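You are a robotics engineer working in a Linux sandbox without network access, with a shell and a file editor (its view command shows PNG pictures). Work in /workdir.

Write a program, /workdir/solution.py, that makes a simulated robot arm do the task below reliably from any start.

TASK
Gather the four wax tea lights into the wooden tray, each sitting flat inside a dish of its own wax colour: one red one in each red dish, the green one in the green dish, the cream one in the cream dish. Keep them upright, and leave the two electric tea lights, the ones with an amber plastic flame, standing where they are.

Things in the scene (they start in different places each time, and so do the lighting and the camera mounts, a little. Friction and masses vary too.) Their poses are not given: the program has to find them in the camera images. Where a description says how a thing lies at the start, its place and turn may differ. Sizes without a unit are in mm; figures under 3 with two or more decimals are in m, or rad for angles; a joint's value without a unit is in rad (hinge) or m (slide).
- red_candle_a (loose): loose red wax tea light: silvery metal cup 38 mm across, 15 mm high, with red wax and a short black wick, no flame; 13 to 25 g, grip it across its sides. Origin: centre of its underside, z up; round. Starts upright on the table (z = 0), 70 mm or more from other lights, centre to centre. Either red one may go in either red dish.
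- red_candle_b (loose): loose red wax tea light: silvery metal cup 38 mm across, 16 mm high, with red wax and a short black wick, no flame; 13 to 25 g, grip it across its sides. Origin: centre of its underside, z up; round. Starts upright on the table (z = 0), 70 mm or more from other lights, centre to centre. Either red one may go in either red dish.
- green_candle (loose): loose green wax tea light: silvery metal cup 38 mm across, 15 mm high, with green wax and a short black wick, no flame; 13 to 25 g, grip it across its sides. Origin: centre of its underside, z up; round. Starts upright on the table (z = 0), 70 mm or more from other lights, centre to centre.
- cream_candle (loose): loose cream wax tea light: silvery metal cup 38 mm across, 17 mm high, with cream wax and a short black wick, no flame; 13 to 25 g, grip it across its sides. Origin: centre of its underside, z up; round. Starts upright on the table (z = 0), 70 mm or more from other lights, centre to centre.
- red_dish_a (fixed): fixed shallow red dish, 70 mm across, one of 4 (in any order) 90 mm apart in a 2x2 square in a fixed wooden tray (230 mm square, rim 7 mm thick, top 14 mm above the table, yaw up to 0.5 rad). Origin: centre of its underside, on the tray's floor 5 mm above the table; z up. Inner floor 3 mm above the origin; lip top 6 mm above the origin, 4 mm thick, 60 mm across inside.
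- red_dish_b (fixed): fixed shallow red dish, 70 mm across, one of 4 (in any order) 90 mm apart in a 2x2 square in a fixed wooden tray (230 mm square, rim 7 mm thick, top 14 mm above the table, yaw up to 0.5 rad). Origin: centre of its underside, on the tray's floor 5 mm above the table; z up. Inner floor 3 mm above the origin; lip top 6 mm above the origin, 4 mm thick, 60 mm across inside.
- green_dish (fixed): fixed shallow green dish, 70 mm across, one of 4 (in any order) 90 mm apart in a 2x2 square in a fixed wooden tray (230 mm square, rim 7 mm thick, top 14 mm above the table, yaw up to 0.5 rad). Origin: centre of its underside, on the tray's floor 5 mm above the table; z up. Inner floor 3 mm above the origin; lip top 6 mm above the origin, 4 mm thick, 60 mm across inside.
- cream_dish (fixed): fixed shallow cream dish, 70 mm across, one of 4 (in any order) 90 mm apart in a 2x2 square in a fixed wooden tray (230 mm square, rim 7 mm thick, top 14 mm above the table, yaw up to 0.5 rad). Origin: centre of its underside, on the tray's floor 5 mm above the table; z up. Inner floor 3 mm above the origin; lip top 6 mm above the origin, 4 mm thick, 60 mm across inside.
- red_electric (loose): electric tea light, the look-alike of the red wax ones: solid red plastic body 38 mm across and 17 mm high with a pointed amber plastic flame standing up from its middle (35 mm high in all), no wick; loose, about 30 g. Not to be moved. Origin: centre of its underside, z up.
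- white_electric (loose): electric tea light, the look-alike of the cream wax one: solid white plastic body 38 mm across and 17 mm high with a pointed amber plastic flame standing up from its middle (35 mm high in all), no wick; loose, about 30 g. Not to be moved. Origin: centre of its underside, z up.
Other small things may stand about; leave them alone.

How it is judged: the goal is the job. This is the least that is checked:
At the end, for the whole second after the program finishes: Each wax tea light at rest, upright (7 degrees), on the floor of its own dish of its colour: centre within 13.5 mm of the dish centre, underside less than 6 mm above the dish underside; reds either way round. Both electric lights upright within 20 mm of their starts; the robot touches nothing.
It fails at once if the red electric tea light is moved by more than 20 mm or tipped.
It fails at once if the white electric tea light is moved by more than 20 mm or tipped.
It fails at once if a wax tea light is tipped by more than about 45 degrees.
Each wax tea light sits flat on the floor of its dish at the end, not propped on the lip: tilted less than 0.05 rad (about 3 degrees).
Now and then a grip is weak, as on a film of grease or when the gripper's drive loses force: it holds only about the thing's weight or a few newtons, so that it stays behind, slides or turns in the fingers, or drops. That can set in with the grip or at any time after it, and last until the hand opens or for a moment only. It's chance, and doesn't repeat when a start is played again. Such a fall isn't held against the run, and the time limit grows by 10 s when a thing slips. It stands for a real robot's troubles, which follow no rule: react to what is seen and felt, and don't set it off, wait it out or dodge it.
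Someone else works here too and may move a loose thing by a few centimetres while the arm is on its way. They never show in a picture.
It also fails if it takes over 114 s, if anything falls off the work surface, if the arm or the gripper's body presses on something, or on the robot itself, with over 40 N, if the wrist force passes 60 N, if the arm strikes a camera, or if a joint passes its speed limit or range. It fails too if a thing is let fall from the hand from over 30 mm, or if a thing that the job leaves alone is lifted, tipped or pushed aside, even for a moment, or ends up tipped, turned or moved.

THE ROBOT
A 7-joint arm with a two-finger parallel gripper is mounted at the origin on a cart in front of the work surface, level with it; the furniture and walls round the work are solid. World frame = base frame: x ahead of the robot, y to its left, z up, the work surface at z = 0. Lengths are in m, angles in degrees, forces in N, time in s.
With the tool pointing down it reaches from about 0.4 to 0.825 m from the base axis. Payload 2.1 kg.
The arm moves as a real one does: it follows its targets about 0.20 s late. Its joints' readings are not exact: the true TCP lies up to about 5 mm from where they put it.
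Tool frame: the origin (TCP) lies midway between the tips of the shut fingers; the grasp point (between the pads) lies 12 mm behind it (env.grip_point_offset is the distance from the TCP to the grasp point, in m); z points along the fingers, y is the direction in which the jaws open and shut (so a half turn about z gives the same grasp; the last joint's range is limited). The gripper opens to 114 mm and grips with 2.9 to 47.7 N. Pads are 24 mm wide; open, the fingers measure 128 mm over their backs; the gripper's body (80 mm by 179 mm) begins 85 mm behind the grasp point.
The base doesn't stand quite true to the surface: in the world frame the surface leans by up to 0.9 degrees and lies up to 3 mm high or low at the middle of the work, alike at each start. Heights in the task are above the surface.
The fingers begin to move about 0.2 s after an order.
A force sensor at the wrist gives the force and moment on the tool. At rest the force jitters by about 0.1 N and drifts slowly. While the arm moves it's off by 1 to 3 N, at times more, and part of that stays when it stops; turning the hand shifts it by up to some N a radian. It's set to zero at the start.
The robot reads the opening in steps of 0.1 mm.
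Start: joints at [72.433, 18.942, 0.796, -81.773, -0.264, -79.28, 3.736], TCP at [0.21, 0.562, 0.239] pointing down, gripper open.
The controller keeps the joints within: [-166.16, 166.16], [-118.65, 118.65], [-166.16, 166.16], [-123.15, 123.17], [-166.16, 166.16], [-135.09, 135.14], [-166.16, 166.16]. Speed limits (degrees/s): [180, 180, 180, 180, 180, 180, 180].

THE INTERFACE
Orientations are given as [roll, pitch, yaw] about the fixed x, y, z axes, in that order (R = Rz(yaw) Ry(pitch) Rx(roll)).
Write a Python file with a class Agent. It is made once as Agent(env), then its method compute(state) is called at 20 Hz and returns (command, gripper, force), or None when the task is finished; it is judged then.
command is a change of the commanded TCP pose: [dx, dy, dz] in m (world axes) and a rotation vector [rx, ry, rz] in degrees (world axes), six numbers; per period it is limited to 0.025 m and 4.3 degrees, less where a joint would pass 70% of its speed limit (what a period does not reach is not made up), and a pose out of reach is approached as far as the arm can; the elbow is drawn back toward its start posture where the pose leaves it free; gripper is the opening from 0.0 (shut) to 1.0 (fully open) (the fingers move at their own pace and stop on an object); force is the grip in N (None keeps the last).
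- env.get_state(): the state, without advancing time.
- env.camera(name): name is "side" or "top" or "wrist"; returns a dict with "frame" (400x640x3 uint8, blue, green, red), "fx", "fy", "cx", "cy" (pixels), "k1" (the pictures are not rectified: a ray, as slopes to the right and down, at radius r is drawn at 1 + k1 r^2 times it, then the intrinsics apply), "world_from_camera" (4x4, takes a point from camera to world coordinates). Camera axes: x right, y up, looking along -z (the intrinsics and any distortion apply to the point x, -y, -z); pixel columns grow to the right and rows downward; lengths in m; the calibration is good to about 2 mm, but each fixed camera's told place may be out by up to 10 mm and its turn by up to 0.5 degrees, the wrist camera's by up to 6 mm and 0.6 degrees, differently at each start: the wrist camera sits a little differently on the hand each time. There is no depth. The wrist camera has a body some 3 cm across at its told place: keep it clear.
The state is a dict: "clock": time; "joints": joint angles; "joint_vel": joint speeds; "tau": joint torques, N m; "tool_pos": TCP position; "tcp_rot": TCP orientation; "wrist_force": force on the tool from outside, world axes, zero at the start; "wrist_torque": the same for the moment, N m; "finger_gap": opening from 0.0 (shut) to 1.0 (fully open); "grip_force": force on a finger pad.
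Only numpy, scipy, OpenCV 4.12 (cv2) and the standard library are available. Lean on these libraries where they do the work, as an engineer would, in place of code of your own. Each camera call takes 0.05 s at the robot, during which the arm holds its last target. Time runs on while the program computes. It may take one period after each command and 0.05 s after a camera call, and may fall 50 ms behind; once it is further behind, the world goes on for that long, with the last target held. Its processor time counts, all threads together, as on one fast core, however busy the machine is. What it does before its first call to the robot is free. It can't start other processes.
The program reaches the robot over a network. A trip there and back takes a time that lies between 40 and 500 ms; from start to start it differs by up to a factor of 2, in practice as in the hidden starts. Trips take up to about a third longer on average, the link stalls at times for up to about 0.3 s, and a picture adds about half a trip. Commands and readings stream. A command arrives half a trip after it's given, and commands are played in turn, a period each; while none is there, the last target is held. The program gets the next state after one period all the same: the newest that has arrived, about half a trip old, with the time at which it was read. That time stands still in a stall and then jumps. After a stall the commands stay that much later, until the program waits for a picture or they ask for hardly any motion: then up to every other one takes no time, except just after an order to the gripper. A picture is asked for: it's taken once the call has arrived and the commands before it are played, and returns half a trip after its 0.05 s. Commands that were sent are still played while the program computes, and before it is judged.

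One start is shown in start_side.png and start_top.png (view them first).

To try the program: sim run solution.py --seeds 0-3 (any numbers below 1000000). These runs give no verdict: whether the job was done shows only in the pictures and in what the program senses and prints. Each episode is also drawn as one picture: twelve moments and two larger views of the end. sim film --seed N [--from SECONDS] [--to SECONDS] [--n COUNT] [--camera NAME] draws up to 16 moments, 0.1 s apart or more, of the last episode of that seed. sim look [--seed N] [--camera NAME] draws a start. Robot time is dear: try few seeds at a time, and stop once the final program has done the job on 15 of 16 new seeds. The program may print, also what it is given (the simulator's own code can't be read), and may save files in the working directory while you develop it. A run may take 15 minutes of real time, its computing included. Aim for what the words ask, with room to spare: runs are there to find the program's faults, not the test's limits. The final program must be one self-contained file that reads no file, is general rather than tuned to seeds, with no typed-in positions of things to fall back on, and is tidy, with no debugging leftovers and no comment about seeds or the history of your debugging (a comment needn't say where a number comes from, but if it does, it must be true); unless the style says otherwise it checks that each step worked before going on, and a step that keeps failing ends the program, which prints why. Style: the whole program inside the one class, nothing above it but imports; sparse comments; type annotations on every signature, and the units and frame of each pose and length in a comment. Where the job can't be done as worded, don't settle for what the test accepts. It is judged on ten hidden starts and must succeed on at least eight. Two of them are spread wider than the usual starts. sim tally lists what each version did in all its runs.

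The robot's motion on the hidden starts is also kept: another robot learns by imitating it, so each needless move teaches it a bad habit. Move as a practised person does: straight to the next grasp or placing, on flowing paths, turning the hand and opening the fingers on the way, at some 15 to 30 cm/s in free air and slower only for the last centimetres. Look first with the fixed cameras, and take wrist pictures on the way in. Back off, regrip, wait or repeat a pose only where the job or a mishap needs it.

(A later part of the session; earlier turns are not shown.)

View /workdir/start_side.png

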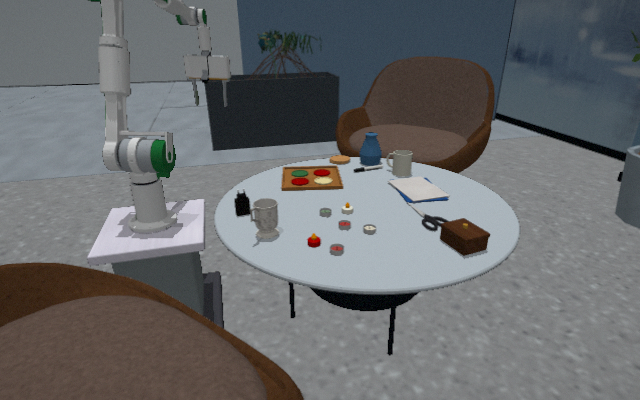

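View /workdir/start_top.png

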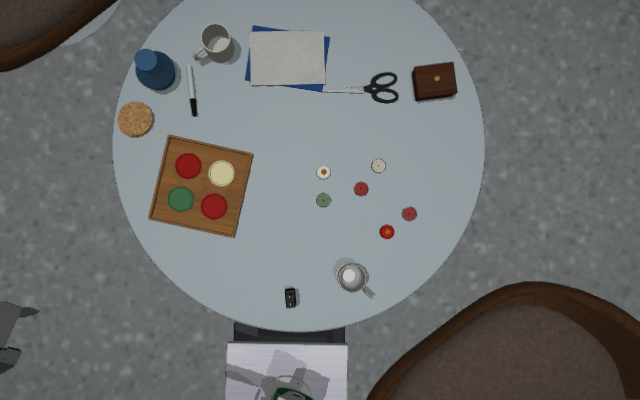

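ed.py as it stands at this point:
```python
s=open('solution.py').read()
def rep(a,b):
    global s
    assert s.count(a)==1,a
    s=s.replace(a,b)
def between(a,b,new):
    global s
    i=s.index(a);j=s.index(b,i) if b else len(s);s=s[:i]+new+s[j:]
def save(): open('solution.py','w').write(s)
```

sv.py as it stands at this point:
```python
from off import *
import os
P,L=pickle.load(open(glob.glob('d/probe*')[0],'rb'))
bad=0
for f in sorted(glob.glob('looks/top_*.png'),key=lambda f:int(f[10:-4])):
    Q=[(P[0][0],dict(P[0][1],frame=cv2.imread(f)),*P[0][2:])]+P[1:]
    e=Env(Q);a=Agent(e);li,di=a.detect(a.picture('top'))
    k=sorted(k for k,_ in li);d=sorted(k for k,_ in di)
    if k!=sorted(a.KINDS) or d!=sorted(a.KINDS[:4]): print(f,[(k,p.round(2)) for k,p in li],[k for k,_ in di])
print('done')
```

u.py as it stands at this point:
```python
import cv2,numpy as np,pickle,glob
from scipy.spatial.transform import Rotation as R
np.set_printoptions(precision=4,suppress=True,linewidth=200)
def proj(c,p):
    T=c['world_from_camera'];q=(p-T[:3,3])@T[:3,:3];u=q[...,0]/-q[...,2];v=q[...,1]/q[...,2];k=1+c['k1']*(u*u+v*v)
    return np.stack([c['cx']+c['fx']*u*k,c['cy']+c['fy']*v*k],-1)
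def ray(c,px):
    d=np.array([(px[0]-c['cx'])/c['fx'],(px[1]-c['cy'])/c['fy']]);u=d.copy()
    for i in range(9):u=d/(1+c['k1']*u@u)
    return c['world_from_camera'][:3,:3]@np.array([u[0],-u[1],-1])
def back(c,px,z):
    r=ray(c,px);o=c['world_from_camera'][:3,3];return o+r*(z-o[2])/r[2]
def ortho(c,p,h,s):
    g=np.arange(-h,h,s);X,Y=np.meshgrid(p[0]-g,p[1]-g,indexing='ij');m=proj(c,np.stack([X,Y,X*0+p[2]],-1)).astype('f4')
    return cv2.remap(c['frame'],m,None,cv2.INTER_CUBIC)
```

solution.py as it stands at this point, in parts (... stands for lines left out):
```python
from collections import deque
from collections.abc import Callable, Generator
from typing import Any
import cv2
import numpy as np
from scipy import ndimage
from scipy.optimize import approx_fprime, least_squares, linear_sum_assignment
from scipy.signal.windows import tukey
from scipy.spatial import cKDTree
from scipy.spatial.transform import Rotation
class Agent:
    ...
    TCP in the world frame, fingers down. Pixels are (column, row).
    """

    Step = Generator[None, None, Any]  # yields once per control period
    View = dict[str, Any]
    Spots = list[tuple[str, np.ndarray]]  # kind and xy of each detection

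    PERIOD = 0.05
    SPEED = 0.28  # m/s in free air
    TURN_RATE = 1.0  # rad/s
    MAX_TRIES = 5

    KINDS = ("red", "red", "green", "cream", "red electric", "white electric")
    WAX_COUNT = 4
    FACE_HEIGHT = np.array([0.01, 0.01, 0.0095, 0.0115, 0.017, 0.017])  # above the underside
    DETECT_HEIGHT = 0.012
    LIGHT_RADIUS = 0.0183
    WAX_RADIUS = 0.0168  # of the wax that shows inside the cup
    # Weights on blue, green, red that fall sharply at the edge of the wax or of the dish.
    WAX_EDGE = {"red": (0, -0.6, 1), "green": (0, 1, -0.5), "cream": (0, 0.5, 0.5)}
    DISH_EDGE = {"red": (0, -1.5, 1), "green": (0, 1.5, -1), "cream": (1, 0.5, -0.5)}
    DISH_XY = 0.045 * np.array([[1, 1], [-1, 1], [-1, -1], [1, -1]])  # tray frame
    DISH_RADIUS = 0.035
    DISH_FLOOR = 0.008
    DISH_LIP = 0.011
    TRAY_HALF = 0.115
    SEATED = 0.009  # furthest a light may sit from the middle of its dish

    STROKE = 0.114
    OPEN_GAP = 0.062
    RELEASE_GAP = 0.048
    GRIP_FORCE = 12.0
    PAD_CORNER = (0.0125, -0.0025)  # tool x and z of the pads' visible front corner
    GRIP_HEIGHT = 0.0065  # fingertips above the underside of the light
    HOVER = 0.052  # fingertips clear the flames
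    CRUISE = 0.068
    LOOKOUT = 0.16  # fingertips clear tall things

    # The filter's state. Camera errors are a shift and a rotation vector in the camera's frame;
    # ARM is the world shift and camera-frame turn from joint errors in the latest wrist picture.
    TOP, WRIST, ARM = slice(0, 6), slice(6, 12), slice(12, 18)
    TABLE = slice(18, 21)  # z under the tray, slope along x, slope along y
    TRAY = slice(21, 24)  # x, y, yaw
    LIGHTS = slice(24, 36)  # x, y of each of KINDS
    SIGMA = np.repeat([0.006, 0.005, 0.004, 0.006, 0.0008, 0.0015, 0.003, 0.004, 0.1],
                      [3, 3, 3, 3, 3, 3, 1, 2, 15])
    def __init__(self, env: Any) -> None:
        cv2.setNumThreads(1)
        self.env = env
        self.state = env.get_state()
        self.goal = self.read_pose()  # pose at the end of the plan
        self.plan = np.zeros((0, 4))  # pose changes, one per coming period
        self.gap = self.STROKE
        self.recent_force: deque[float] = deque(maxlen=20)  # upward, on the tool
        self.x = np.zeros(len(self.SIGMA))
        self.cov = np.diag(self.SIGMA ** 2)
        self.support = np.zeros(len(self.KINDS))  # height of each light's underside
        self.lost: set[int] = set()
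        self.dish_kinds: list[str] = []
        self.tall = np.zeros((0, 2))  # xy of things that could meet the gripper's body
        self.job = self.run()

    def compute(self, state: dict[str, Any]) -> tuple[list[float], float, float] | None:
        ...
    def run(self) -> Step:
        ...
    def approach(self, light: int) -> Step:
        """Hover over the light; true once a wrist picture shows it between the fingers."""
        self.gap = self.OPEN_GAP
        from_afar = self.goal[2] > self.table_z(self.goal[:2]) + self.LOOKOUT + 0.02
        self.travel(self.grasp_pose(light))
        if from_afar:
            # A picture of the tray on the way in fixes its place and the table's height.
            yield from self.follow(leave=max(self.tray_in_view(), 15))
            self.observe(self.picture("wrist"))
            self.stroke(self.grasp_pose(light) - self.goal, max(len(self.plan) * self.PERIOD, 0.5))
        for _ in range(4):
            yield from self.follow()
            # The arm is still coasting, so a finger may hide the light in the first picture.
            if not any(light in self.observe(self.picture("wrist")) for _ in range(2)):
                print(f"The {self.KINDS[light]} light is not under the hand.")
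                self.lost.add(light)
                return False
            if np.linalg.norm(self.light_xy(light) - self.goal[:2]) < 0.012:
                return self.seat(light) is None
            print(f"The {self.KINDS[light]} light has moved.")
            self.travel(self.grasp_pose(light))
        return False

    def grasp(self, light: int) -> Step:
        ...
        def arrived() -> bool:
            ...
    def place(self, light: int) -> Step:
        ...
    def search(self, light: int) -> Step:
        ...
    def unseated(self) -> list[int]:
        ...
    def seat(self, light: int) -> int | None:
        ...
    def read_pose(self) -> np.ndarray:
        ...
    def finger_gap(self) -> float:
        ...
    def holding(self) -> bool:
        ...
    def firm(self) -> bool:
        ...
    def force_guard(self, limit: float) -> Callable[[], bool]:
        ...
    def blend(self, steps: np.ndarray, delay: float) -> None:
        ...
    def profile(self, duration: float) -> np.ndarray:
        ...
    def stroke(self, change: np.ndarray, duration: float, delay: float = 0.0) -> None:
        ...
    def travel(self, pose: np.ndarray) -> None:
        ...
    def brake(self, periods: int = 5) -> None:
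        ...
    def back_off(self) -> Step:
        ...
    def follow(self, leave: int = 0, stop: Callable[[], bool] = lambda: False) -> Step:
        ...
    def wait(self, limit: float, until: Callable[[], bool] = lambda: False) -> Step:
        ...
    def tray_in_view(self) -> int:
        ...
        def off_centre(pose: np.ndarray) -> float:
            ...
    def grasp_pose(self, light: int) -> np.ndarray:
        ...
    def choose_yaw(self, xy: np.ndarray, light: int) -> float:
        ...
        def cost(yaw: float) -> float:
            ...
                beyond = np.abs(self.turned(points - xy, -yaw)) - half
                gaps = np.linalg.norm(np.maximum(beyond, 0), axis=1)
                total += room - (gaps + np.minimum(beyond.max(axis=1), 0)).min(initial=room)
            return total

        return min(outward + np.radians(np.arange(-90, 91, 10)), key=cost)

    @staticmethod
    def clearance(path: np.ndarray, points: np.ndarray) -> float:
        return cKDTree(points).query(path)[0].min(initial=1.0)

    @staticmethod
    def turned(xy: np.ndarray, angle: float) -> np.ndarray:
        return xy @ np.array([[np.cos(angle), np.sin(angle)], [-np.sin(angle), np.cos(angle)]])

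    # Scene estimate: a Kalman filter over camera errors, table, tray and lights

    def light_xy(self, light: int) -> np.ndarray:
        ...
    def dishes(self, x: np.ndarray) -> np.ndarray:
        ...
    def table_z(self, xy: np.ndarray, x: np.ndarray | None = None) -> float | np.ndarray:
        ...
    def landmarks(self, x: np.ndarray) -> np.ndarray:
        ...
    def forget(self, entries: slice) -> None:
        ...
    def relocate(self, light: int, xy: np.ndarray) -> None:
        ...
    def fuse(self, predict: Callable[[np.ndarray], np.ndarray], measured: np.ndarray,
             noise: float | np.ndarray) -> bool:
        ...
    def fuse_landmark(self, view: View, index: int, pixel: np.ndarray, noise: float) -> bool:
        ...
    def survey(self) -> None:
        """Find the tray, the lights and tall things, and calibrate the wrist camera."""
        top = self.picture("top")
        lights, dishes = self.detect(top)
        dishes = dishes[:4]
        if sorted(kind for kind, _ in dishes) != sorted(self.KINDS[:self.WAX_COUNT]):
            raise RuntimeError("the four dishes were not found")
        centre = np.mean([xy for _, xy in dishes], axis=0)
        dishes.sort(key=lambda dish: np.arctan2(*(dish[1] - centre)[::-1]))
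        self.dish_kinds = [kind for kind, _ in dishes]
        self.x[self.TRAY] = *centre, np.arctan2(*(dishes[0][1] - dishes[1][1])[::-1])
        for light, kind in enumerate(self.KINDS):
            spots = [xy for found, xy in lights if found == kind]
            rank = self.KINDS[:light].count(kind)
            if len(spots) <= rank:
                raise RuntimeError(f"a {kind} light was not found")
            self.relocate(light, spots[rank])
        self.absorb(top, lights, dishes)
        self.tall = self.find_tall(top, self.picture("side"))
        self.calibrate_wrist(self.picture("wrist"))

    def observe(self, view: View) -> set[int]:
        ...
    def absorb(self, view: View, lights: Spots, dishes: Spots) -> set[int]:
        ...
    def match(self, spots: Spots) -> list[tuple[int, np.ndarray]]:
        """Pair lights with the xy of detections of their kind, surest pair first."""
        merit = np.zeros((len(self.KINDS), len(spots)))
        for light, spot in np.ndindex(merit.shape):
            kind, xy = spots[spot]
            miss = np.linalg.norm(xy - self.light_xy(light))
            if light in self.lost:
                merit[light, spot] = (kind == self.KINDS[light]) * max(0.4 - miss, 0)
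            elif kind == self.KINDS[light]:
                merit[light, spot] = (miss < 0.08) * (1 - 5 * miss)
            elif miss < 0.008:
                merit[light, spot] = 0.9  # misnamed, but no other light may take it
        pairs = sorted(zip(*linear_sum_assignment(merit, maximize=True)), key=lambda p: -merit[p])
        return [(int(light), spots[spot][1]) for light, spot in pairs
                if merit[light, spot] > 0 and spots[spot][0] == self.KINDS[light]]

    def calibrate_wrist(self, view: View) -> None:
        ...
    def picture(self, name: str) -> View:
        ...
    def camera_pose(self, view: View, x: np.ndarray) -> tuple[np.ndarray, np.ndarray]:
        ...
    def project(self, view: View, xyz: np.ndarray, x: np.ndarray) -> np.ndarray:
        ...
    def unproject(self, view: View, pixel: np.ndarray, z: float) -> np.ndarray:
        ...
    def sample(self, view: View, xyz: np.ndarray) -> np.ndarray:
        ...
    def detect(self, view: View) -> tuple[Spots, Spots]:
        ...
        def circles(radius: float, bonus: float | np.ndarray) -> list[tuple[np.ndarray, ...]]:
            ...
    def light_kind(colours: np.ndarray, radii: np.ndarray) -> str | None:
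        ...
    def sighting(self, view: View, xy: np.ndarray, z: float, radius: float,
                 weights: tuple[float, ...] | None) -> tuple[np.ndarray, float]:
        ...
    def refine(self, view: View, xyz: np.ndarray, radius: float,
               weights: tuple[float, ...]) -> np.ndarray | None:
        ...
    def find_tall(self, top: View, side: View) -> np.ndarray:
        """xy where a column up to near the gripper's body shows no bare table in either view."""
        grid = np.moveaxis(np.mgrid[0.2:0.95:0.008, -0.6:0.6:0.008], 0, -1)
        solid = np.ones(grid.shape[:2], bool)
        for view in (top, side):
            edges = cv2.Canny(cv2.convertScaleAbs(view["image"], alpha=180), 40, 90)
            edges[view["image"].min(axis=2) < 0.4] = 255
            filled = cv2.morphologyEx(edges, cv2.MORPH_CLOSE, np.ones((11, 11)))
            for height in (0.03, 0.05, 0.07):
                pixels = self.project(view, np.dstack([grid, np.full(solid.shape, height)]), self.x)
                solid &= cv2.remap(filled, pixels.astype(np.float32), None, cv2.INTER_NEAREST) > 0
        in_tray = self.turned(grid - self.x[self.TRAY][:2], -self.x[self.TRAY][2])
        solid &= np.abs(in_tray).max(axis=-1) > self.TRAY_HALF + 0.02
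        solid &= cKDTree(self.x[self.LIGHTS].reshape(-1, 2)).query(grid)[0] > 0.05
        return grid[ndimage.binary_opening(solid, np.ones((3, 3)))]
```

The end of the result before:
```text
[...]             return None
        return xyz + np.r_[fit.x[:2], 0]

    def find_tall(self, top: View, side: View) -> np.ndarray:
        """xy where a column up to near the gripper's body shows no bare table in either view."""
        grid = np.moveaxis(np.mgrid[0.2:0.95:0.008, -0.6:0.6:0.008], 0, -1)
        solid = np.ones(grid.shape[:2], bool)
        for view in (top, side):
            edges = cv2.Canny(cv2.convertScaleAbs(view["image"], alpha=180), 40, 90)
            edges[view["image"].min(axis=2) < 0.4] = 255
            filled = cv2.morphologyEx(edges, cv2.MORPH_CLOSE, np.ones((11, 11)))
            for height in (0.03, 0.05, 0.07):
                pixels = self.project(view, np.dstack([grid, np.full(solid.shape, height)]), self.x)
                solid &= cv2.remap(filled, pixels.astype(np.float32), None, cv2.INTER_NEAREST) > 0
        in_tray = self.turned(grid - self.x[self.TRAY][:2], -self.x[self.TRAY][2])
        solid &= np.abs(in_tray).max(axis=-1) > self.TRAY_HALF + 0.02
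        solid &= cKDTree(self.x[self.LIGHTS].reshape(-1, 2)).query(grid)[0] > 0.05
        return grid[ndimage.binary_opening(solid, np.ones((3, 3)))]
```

```bash
cd /workdir; python3 - <<'E'
from ed import *
rep('''            if np.linalg.norm(self.light_xy(light) - self.goal[:2]) < 0.012:
                return self.seat(light) is None
            print(f"The {self.KINDS[light]} light has moved.")
            self.travel(self.grasp_pose(light))
''','''            pose = self.grasp_pose(light)
            if np.linalg.norm((pose - self.goal)[:2]) < 0.012 and abs(pose - self.goal)[3] < 0.4:
                return self.seat(light) is None
            print(f"The {self.KINDS[light]} light or a neighbour has moved.")
            self.travel(pose)
''')
rep('''        for light, kind in enumerate(self.KINDS):
            spots''','''        self.tall = self.find_tall(top, self.picture("side"))
        lights.sort(key=lambda spot: self.on_tall(spot[1]))  # a cup's bottom can pass for a light
        for light, kind in enumerate(self.KINDS):
            spots''')
rep('''            self.relocate(light, spots[rank])
        self.absorb(top, lights, dishes)
        self.tall = self.find_tall(top, self.picture("side"))
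''','''            self.relocate(light, spots[rank])
            self.tall = self.tall[np.linalg.norm(self.tall - spots[rank], axis=1) > 0.05]
        self.absorb(top, lights, dishes)
''')
rep("        solid &= cKDTree(self.x[self.LIGHTS].reshape(-1, 2)).query(grid)[0] > 0.05\n","")
rep("                merit[light, spot] = (kind == self.KINDS[light]) * max(0.4 - miss, 0)\n","                if kind == self.KINDS[light] and not self.on_tall(xy):\n                    merit[light, spot] = max(0.4 - miss, 0)\n")
rep("    @staticmethod\n    def clearance","    def on_tall(self, xy: np.ndarray) -> bool:\n        return self.clearance(xy[None], self.tall) < 0.012\n\n    @staticmethod\n    def clearance")
# units
rep("    PERIOD = 0.05\n","    PERIOD = 0.05  # s\n")
rep('    KINDS = ("red"','    # The things: sizes in m, heights in m above the table.\n    KINDS = ("red"')
rep("    DETECT_HEIGHT = 0.012\n","    DETECT_HEIGHT = 0.012  # of the plane onto which pictures are laid out\n")
rep("    STROKE = 0.114\n","    # The hand: gaps and heights in m, force in N.\n    STROKE = 0.114\n")
rep("    CRUISE = 0.068\n","    CRUISE = 0.068  # a carried light clears them too\n")
rep("        self.gap = self.STROKE\n","        self.gap = self.STROKE  # ordered finger gap\n")
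save()
E
python3 mar.py 2>&1 | tail -3
seq 200 299 | xargs -P1 -I{} sh -c 'f=$(sim look --seed {} --camera top | cut -d" " -f2); mv $f looks/top_{}.png'; python3 sv.py
```

View /workdir/m.png

```text
cream True 15 
  [ 0.71  0.03  0.09 -0.49  0.08  0.27  0.    0.71 -0.09] 
  [0.86 0.07 0.11 0.1  0.64 0.75 0.01 1.   0.57]
looks/top_215.png [('red electric', array([ 0.73, -0.13])), ('white electric', array([ 0.5 , -0.38])), ('red', array([ 0.54, -0.14])), ('red', array([ 0.51, -0.21])), ('cream', array([ 0.6 , -0.19])), ('green', array([ 0.66, -0.03])), ('cream', array([ 0.35, -0.13]))] ['red', 'cream', 'red', 'green']
looks/top_271.png [('red electric', array([ 0.48, -0.12])), ('white electric', array([ 0.43, -0.23])), ('red', array([ 0.52, -0.32])), ('red', array([ 0.62, -0.2 ])), ('green', array([ 0.5 , -0.25])), ('cream', array([ 0.4 , -0.36])), ('cream', array([ 0.8 , -0.24]))] ['red', 'red', 'cream', 'green']
looks/top_287.png [('red electric', array([ 0.65, -0.13])), ('white electric', array([ 0.51, -0.2 ])), ('red', array([ 0.38, -0.15])), ('red', array([ 0.44, -0.27])), ('green', array([ 0.51, -0.09])), ('cream', array([ 0.55, -0.25])), ('red', array([0.52, 0.3 ]))] ['red', 'green', 'cream', 'red']
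done
```

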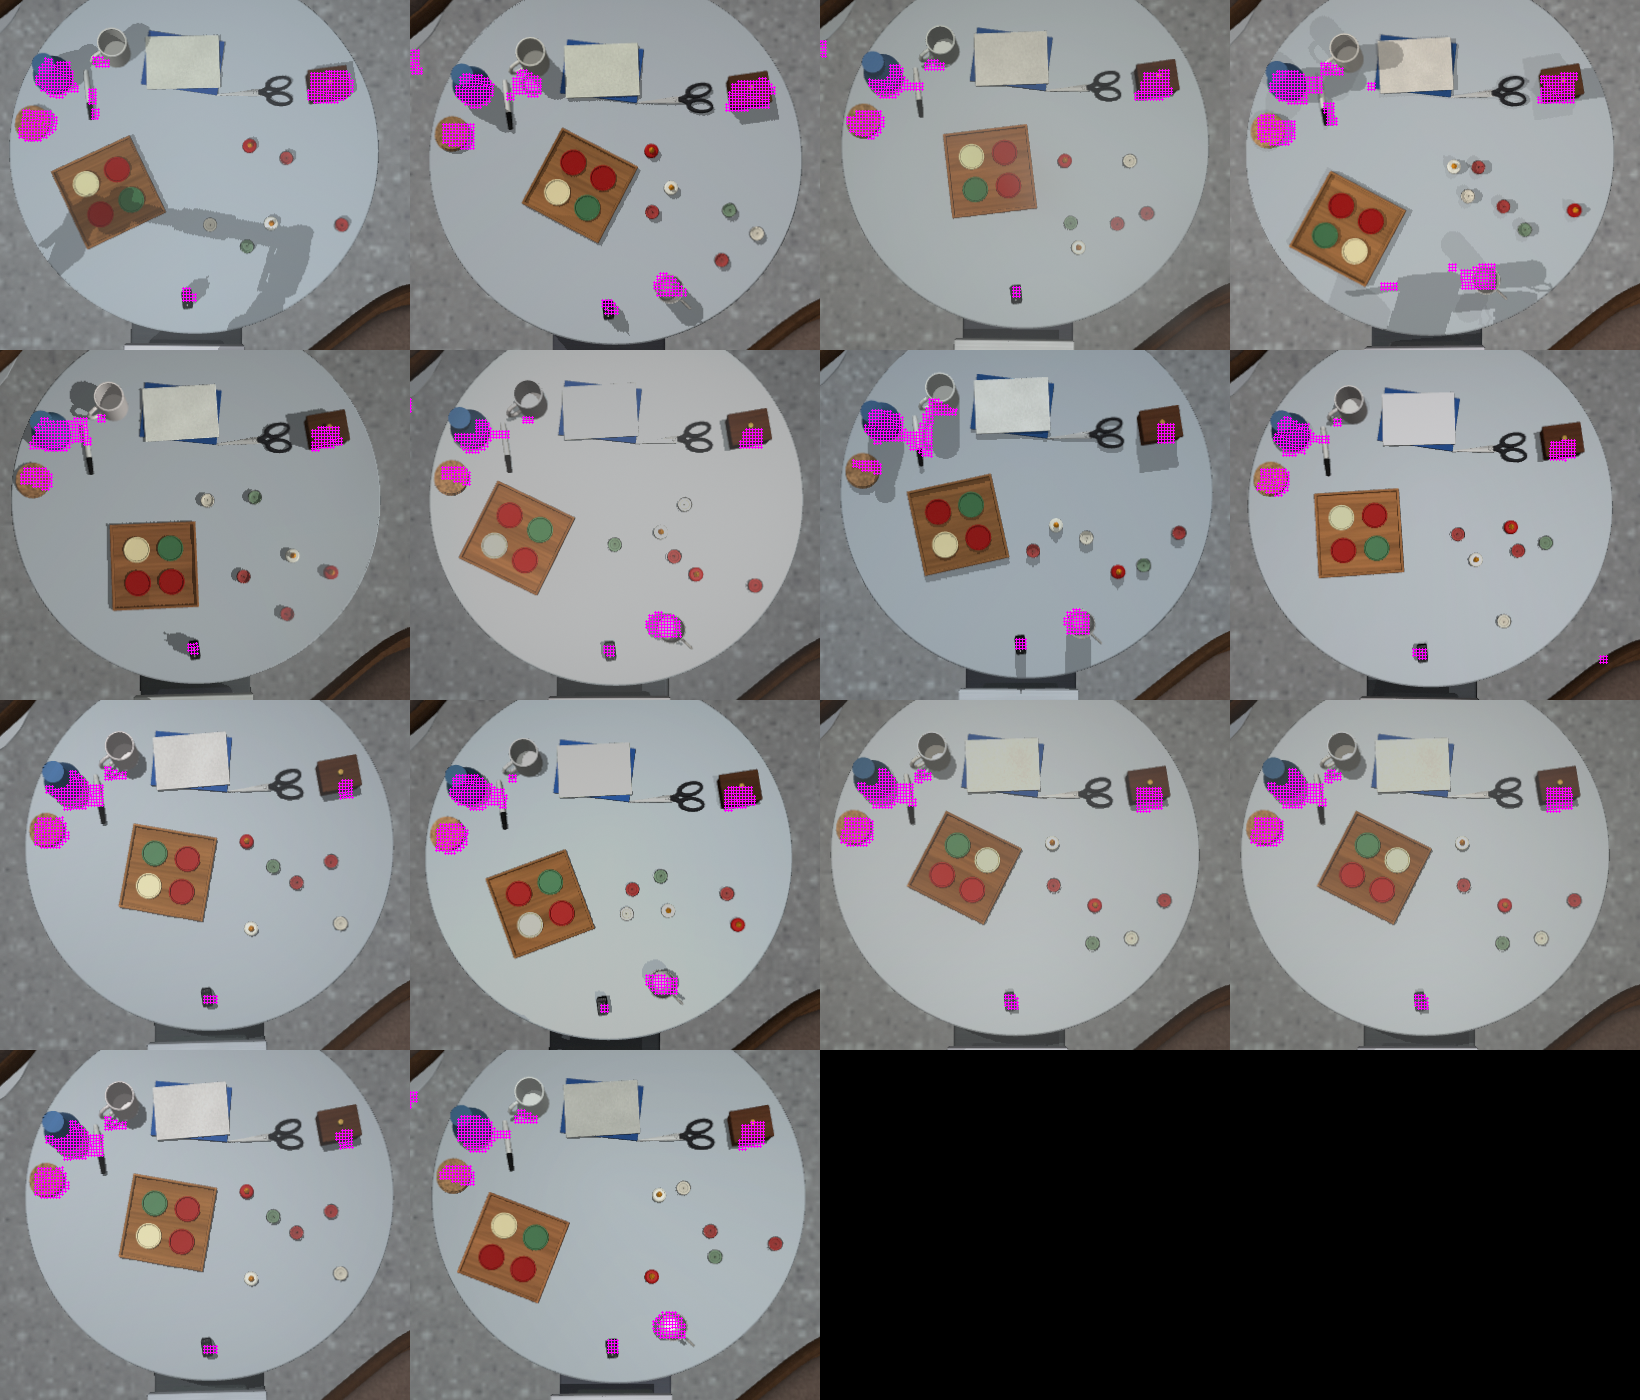

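```bash
cd /workdir; sim run solution.py --seeds 1000-1007
cat > ends.py <<'E'
import cv2,numpy as np,glob,sys,os
t=[]
for s in range(int(sys.argv[1]),int(sys.argv[2])+1):
    im=cv2.imread(max(glob.glob(f'pics/film_*_{s}.png'),key=os.path.getmtime))[675:];cv2.putText(im,str(s),(5,45),0,.8,(0,255,255),2);t.append(cv2.resize(im,None,fx=.8,fy=.8,interpolation=cv2.INTER_AREA))
cv2.imwrite('m.png',np.vstack([np.hstack(t[i:i+2]) for i in range(0,len(t),2)]))
E
python3 ends.py 1000 1007
```

View /workdir/m.png

```text
seed 1000: ran (31.77 s, 0.19 s of it while the program computed)
  peaks (forces smoothed over 0.04 s; joint_speed as a share of its limit): {'wrist_N': 10.85, 'joint_speed': 0.22}; upsets: ['red_candle_a was moved 30 mm at 3.1 s']
  printed:
    All four wax lights were seen seated in their dishes.
seed 1001: ran (36.84 s, 0.18 s of it while the program computed)
  peaks (forces smoothed over 0.04 s; joint_speed as a share of its limit): {'wrist_N': 10.28, 'joint_speed': 0.25}; upsets: ['red_candle_a was moved 31 mm at 19.2 s']
  printed:
    The red light or a neighbour has moved.
    All four wax lights were seen seated in their dishes.
seed 1002: ran (37.37 s, 0.27 s of it while the program computed)
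  peaks (forces smoothed over 0.04 s; joint_speed as a share of its limit): {'wrist_N': 4.18, 'joint_speed': 0.27}
  printed:
    The green light or a neighbour has moved.
    All four wax lights were seen seated in their dishes.
seed 1003: ran (35.41 s, 0.23 s of it while the program computed)
  peaks (forces smoothed over 0.04 s; joint_speed as a share of its limit): {'wrist_N': 8.79, 'joint_speed': 0.18}; upsets: ['red_candle_a was moved 34 mm at 3.0 s']
  printed:
    The red light or a neighbour has moved.
    All four wax lights were seen seated in their dishes.
seed 1004: ran (31.58 s, 0.19 s of it while the program computed)
  peaks (forces smoothed over 0.04 s; joint_speed as a share of its limit): {'wrist_N': 10.44, 'joint_speed': 0.17}; upsets: ['red_candle_a was moved 32 mm at 2.6 s']
  printed:
    All four wax lights were seen seated in their dishes.
seed 1005: ran (30.48 s, 0.19 s of it while the program computed)
  peaks (forces smoothed over 0.04 s; joint_speed as a share of its limit): {'wrist_N': 19.61, 'joint_speed': 0.19}
  printed:
    All four wax lights were seen seated in their dishes.
seed 1006: ran (33.57 s, 0.15 s of it while the program computed)
  peaks (forces smoothed over 0.04 s; joint_speed as a share of its limit): {'wrist_N': 13.67, 'joint_speed': 0.19}; upsets: ['red_candle_a was moved 27 mm at 3.7 s']
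  printed:
    The red light or a neighbour has moved.
    All four wax lights were seen seated in their dishes.
seed 1007: ran (31.96 s, 0.14 s of it while the program computed)
  peaks (forces smoothed over 0.04 s; joint_speed as a share of its limit): {'wrist_N': 11.84, 'joint_speed': 0.39}; upsets: ['red_candle_a was moved 19 mm at 3.6 s']
  printed:
    All four wax lights were seen seated in their dishes.
seed 1000 drawn, picture: /workdir/pics/film_23_1000.png
seed 1001 drawn, picture: /workdir/pics/film_23_1001.png
seed 1002 drawn, picture: /workdir/pics/film_23_1002.png
seed 1003 drawn, picture: /workdir/pics/film_23_1003.png
seed 1004 drawn, picture: /workdir/pics/film_23_1004.png
seed 1005 drawn, picture: /workdir/pics/film_23_1005.png
seed 1006 drawn, picture: /workdir/pics/film_23_1006.png
seed 1007 drawn, picture: /workdir/pics/film_23_1007.png
8 run
```

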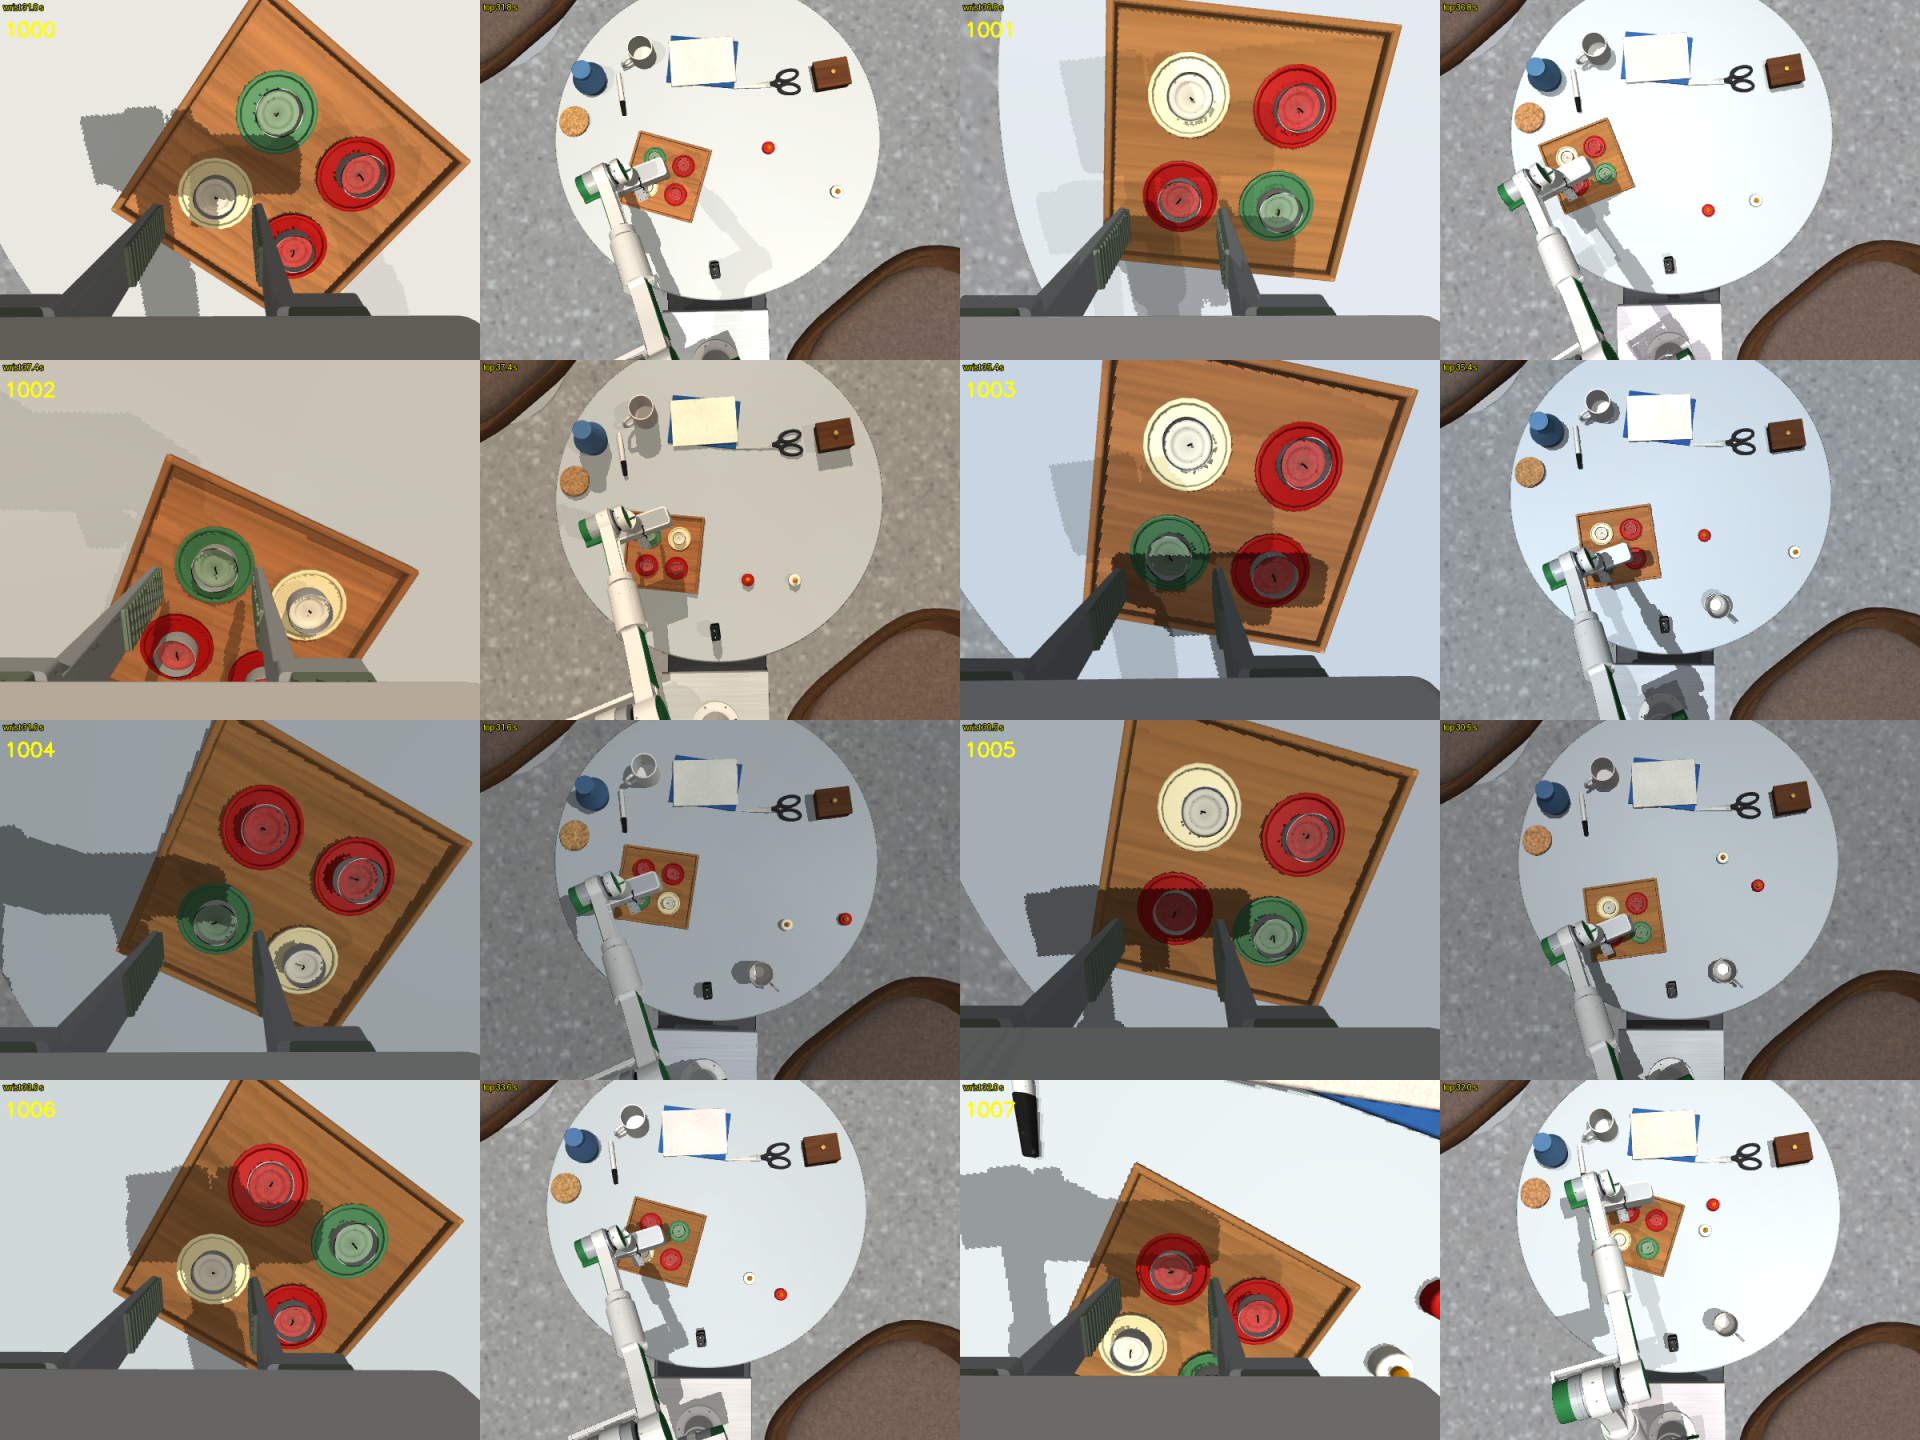

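```bash
cd /workdir; cat solution.py wrap.txt > dev.py; sim run dev.py --seeds 1002,1005; python3 -c "
from u import *
for f in sorted(glob.glob('d/run*'))[-2:]:
  P,L,x=pickle.load(open(f,'rb'));print(f,[(round(s['clock'],1),s['tool_pos'][2].round(4),s['wrist_force'].round().tolist(),round(s['finger_gap']*114)) for s,c,g in L if np.linalg.norm(s['wrist_force'])>8])
  for p in P[3:]: print(round(p[2]['clock'],1),p[2]['tool_pos'],round(p[2]['tcp_rot'][2]),round(np.degrees(np.arctan2(*p[2]['tool_pos'][1::-1]))),p[3]['x'][24:36].round(3))
"
```

```text
seed 1002: ran (37.24 s, 0.28 s of it while the program computed)
  peaks (forces smoothed over 0.04 s; joint_speed as a share of its limit): {'wrist_N': 3.84, 'joint_speed': 0.27}
  printed:
      wrist [-0.1 -2.3  3.3] tall 437
      t=5.28 grasp 2 True off [-4.6  4.4] trueh 6.3 gap 37.6 xyerr [-0.5 -1.4]
      t=9.07 place 2 dist 1.8 set()
      t=12.07 grasp 0 True off [-0.8 -1. ] trueh 7.2 gap 37.1 xyerr [ 0.2 -0.3]
      t=15.57 place 0 dist 1.4 set()
      t=19.09 grasp 1 True off [-0.8 -0.1] trueh 5.8 gap 37.4 xyerr [-0.8  0.1]
      t=23.38 place 1 dist 1.3 set()
      t=27.55 grasp 3 True off [ 0.1 -0.1] trueh 5.6 gap 37.3 xyerr [0.1 0. ]
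      t=31.74 place 3 dist 0.5 set()
    The green light or a neighbour has moved.
    All four wax lights were seen seated in their dishes.
      final [2.1 1.5 2.2 0.9] pics 16
    /workdir/d/run1799223642.32.pkl
seed 1005: ran (30.54 s, 0.18 s of it while the program computed)
  peaks (forces smoothed over 0.04 s; joint_speed as a share of its limit): {'wrist_N': 8.26, 'joint_speed': 0.19}
  printed:
      wrist [-0.7  2.4  3.2] tall 552
      t=4.88 grasp 3 True off [-1.4 -2.3] trueh 6.5 gap 37.1 xyerr [-0.2 -1.6]
      t=8.33 place 3 dist 5.4 set()
      t=11.27 grasp 2 True off [-0.7 -0.5] trueh 4.3 gap 37.4 xyerr [-1.1 -0.6]
      t=14.42 place 2 dist 2.9 set()
      t=17.68 grasp 0 True off [-0.1  0.1] trueh 5.7 gap 37.1 xyerr [0.  0.2]
      t=21.28 place 0 dist 1.5 set()
      t=24.47 grasp 1 True off [-0.3  0.1] trueh 4.8 gap 37.3 xyerr [-0.5  0.1]
      t=28.62 place 1 dist 2.1 set()
    All four wax lights were seen seated in their dishes.
      final [1.4 2.1 2.6 5.6] pics 13
    /workdir/d/run1799223642.34.pkl
seed 1002 drawn, picture: /workdir/pics/film_25_1002.png
seed 1005 drawn, picture: /workdir/pics/film_25_1005.png
2 run
d/run1799223642.32.pkl []
2.5 [0.4201 0.1821 0.1385] 41 23 [ 0.713 -0.082  0.464 -0.343  0.464 -0.2    0.499 -0.399  0.428 -0.114  0.426 -0.253]
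3.9 [ 0.4595 -0.174   0.0551] 18 -21 [ 0.71  -0.077  0.461 -0.338  0.461 -0.195  0.496 -0.395  0.425 -0.109  0.424 -0.248]
9.1 [0.5619 0.1851 0.0343] 18 18 [ 0.709 -0.077  0.458 -0.337  0.564  0.186  0.493 -0.393  0.426 -0.108  0.421 -0.247]
10.7 [ 0.6989 -0.0621  0.0569] -5 -5 [ 0.709 -0.077  0.459 -0.336  0.565  0.186  0.494 -0.392  0.425 -0.108  0.422 -0.246]
15.6 [0.4637 0.1061 0.0355] 13 13 [ 0.465  0.106  0.458 -0.336  0.565  0.186  0.493 -0.393  0.425 -0.108  0.421 -0.246]
17.7 [ 0.4558 -0.3148  0.0548] -34 -35 [ 0.463  0.106  0.458 -0.336  0.565  0.187  0.493 -0.393  0.426 -0.107  0.421 -0.246]
23.4 [0.4743 0.1962 0.0351] 23 22 [ 0.463  0.106  0.475  0.196  0.565  0.187  0.492 -0.393  0.425 -0.107  0.42  -0.248]
26.0 [ 0.4865 -0.3738  0.0551] -37 -38 [ 0.463  0.106  0.473  0.196  0.565  0.187  0.492 -0.393  0.425 -0.107  0.421 -0.248]
31.7 [0.5536 0.0969 0.0359] 10 10 [ 0.463  0.106  0.473  0.196  0.565  0.187  0.554  0.097  0.425 -0.107  0.421 -0.248]
32.0 [0.5546 0.0972 0.0616] 10 10 [ 0.463  0.106  0.473  0.196  0.565  0.187  0.553  0.097  0.425 -0.107  0.421 -0.248]
33.9 [0.5568 0.2215 0.0572] 79 22 [ 0.463  0.106  0.473  0.196  0.556  0.228  0.553  0.097  0.425 -0.107  0.421 -0.248]
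35.5 [0.5667 0.1894 0.052 ] 21 18 [ 0.462  0.106  0.473  0.196  0.566  0.189  0.553  0.097  0.425 -0.107  0.42  -0.248]
35.5 [0.5667 0.1894 0.052 ] 21 18 [ 0.462  0.106  0.473  0.196  0.565  0.187  0.552  0.097  0.425 -0.107  0.42  -0.248]
d/run1799223642.34.pkl [(7.6, np.float64(0.0111), [-0.0, 0.0, 8.0], 37), (7.7, np.float64(0.011), [-0.0, 0.0, 9.0], 37)]
2.5 [0.4248 0.1698 0.1157] 15 22 [ 0.438 -0.234  0.506 -0.267  0.517 -0.118  0.434 -0.101  0.576 -0.278  0.659 -0.173]
3.5 [ 0.4448 -0.0697  0.0538] -9 -9 [ 0.45  -0.227  0.518 -0.26   0.529 -0.111  0.447 -0.093  0.588 -0.271  0.672 -0.167]
8.3 [0.5221 0.1848 0.0361] 19 19 [ 0.448 -0.229  0.516 -0.264  0.527 -0.112  0.524  0.185  0.586 -0.274  0.67  -0.169]
9.9 [ 0.5248 -0.0923  0.0529] -10 -10 [ 0.448 -0.228  0.516 -0.262  0.527 -0.11   0.522  0.183  0.586 -0.272  0.671 -0.167]
14.4 [0.4456 0.087  0.0357] 11 11 [ 0.447 -0.228  0.515 -0.262  0.446  0.087  0.522  0.183  0.587 -0.273  0.67  -0.168]
16.1 [ 0.4449 -0.2147  0.0537] -26 -26 [ 0.446 -0.227  0.514 -0.262  0.444  0.086  0.522  0.184  0.587 -0.272  0.67  -0.167]
21.3 [0.5343 0.0997 0.0362] 11 11 [ 0.535  0.099  0.514 -0.261  0.444  0.086  0.522  0.184  0.587 -0.272  0.67  -0.167]
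23.1 [ 0.5129 -0.2433  0.053 ] -25 -25 [ 0.535  0.099  0.514 -0.261  0.444  0.086  0.521  0.184  0.587 -0.272  0.67  -0.167]
28.6 [0.4327 0.1767 0.0154] 22 22 [ 0.535  0.099  0.434  0.176  0.444  0.086  0.521  0.184  0.586 -0.272  0.673 -0.166]
29.0 [0.4341 0.1773 0.0587] 22 22 [ 0.535  0.099  0.432  0.176  0.445  0.086  0.522  0.184  0.586 -0.272  0.674 -0.166]
```

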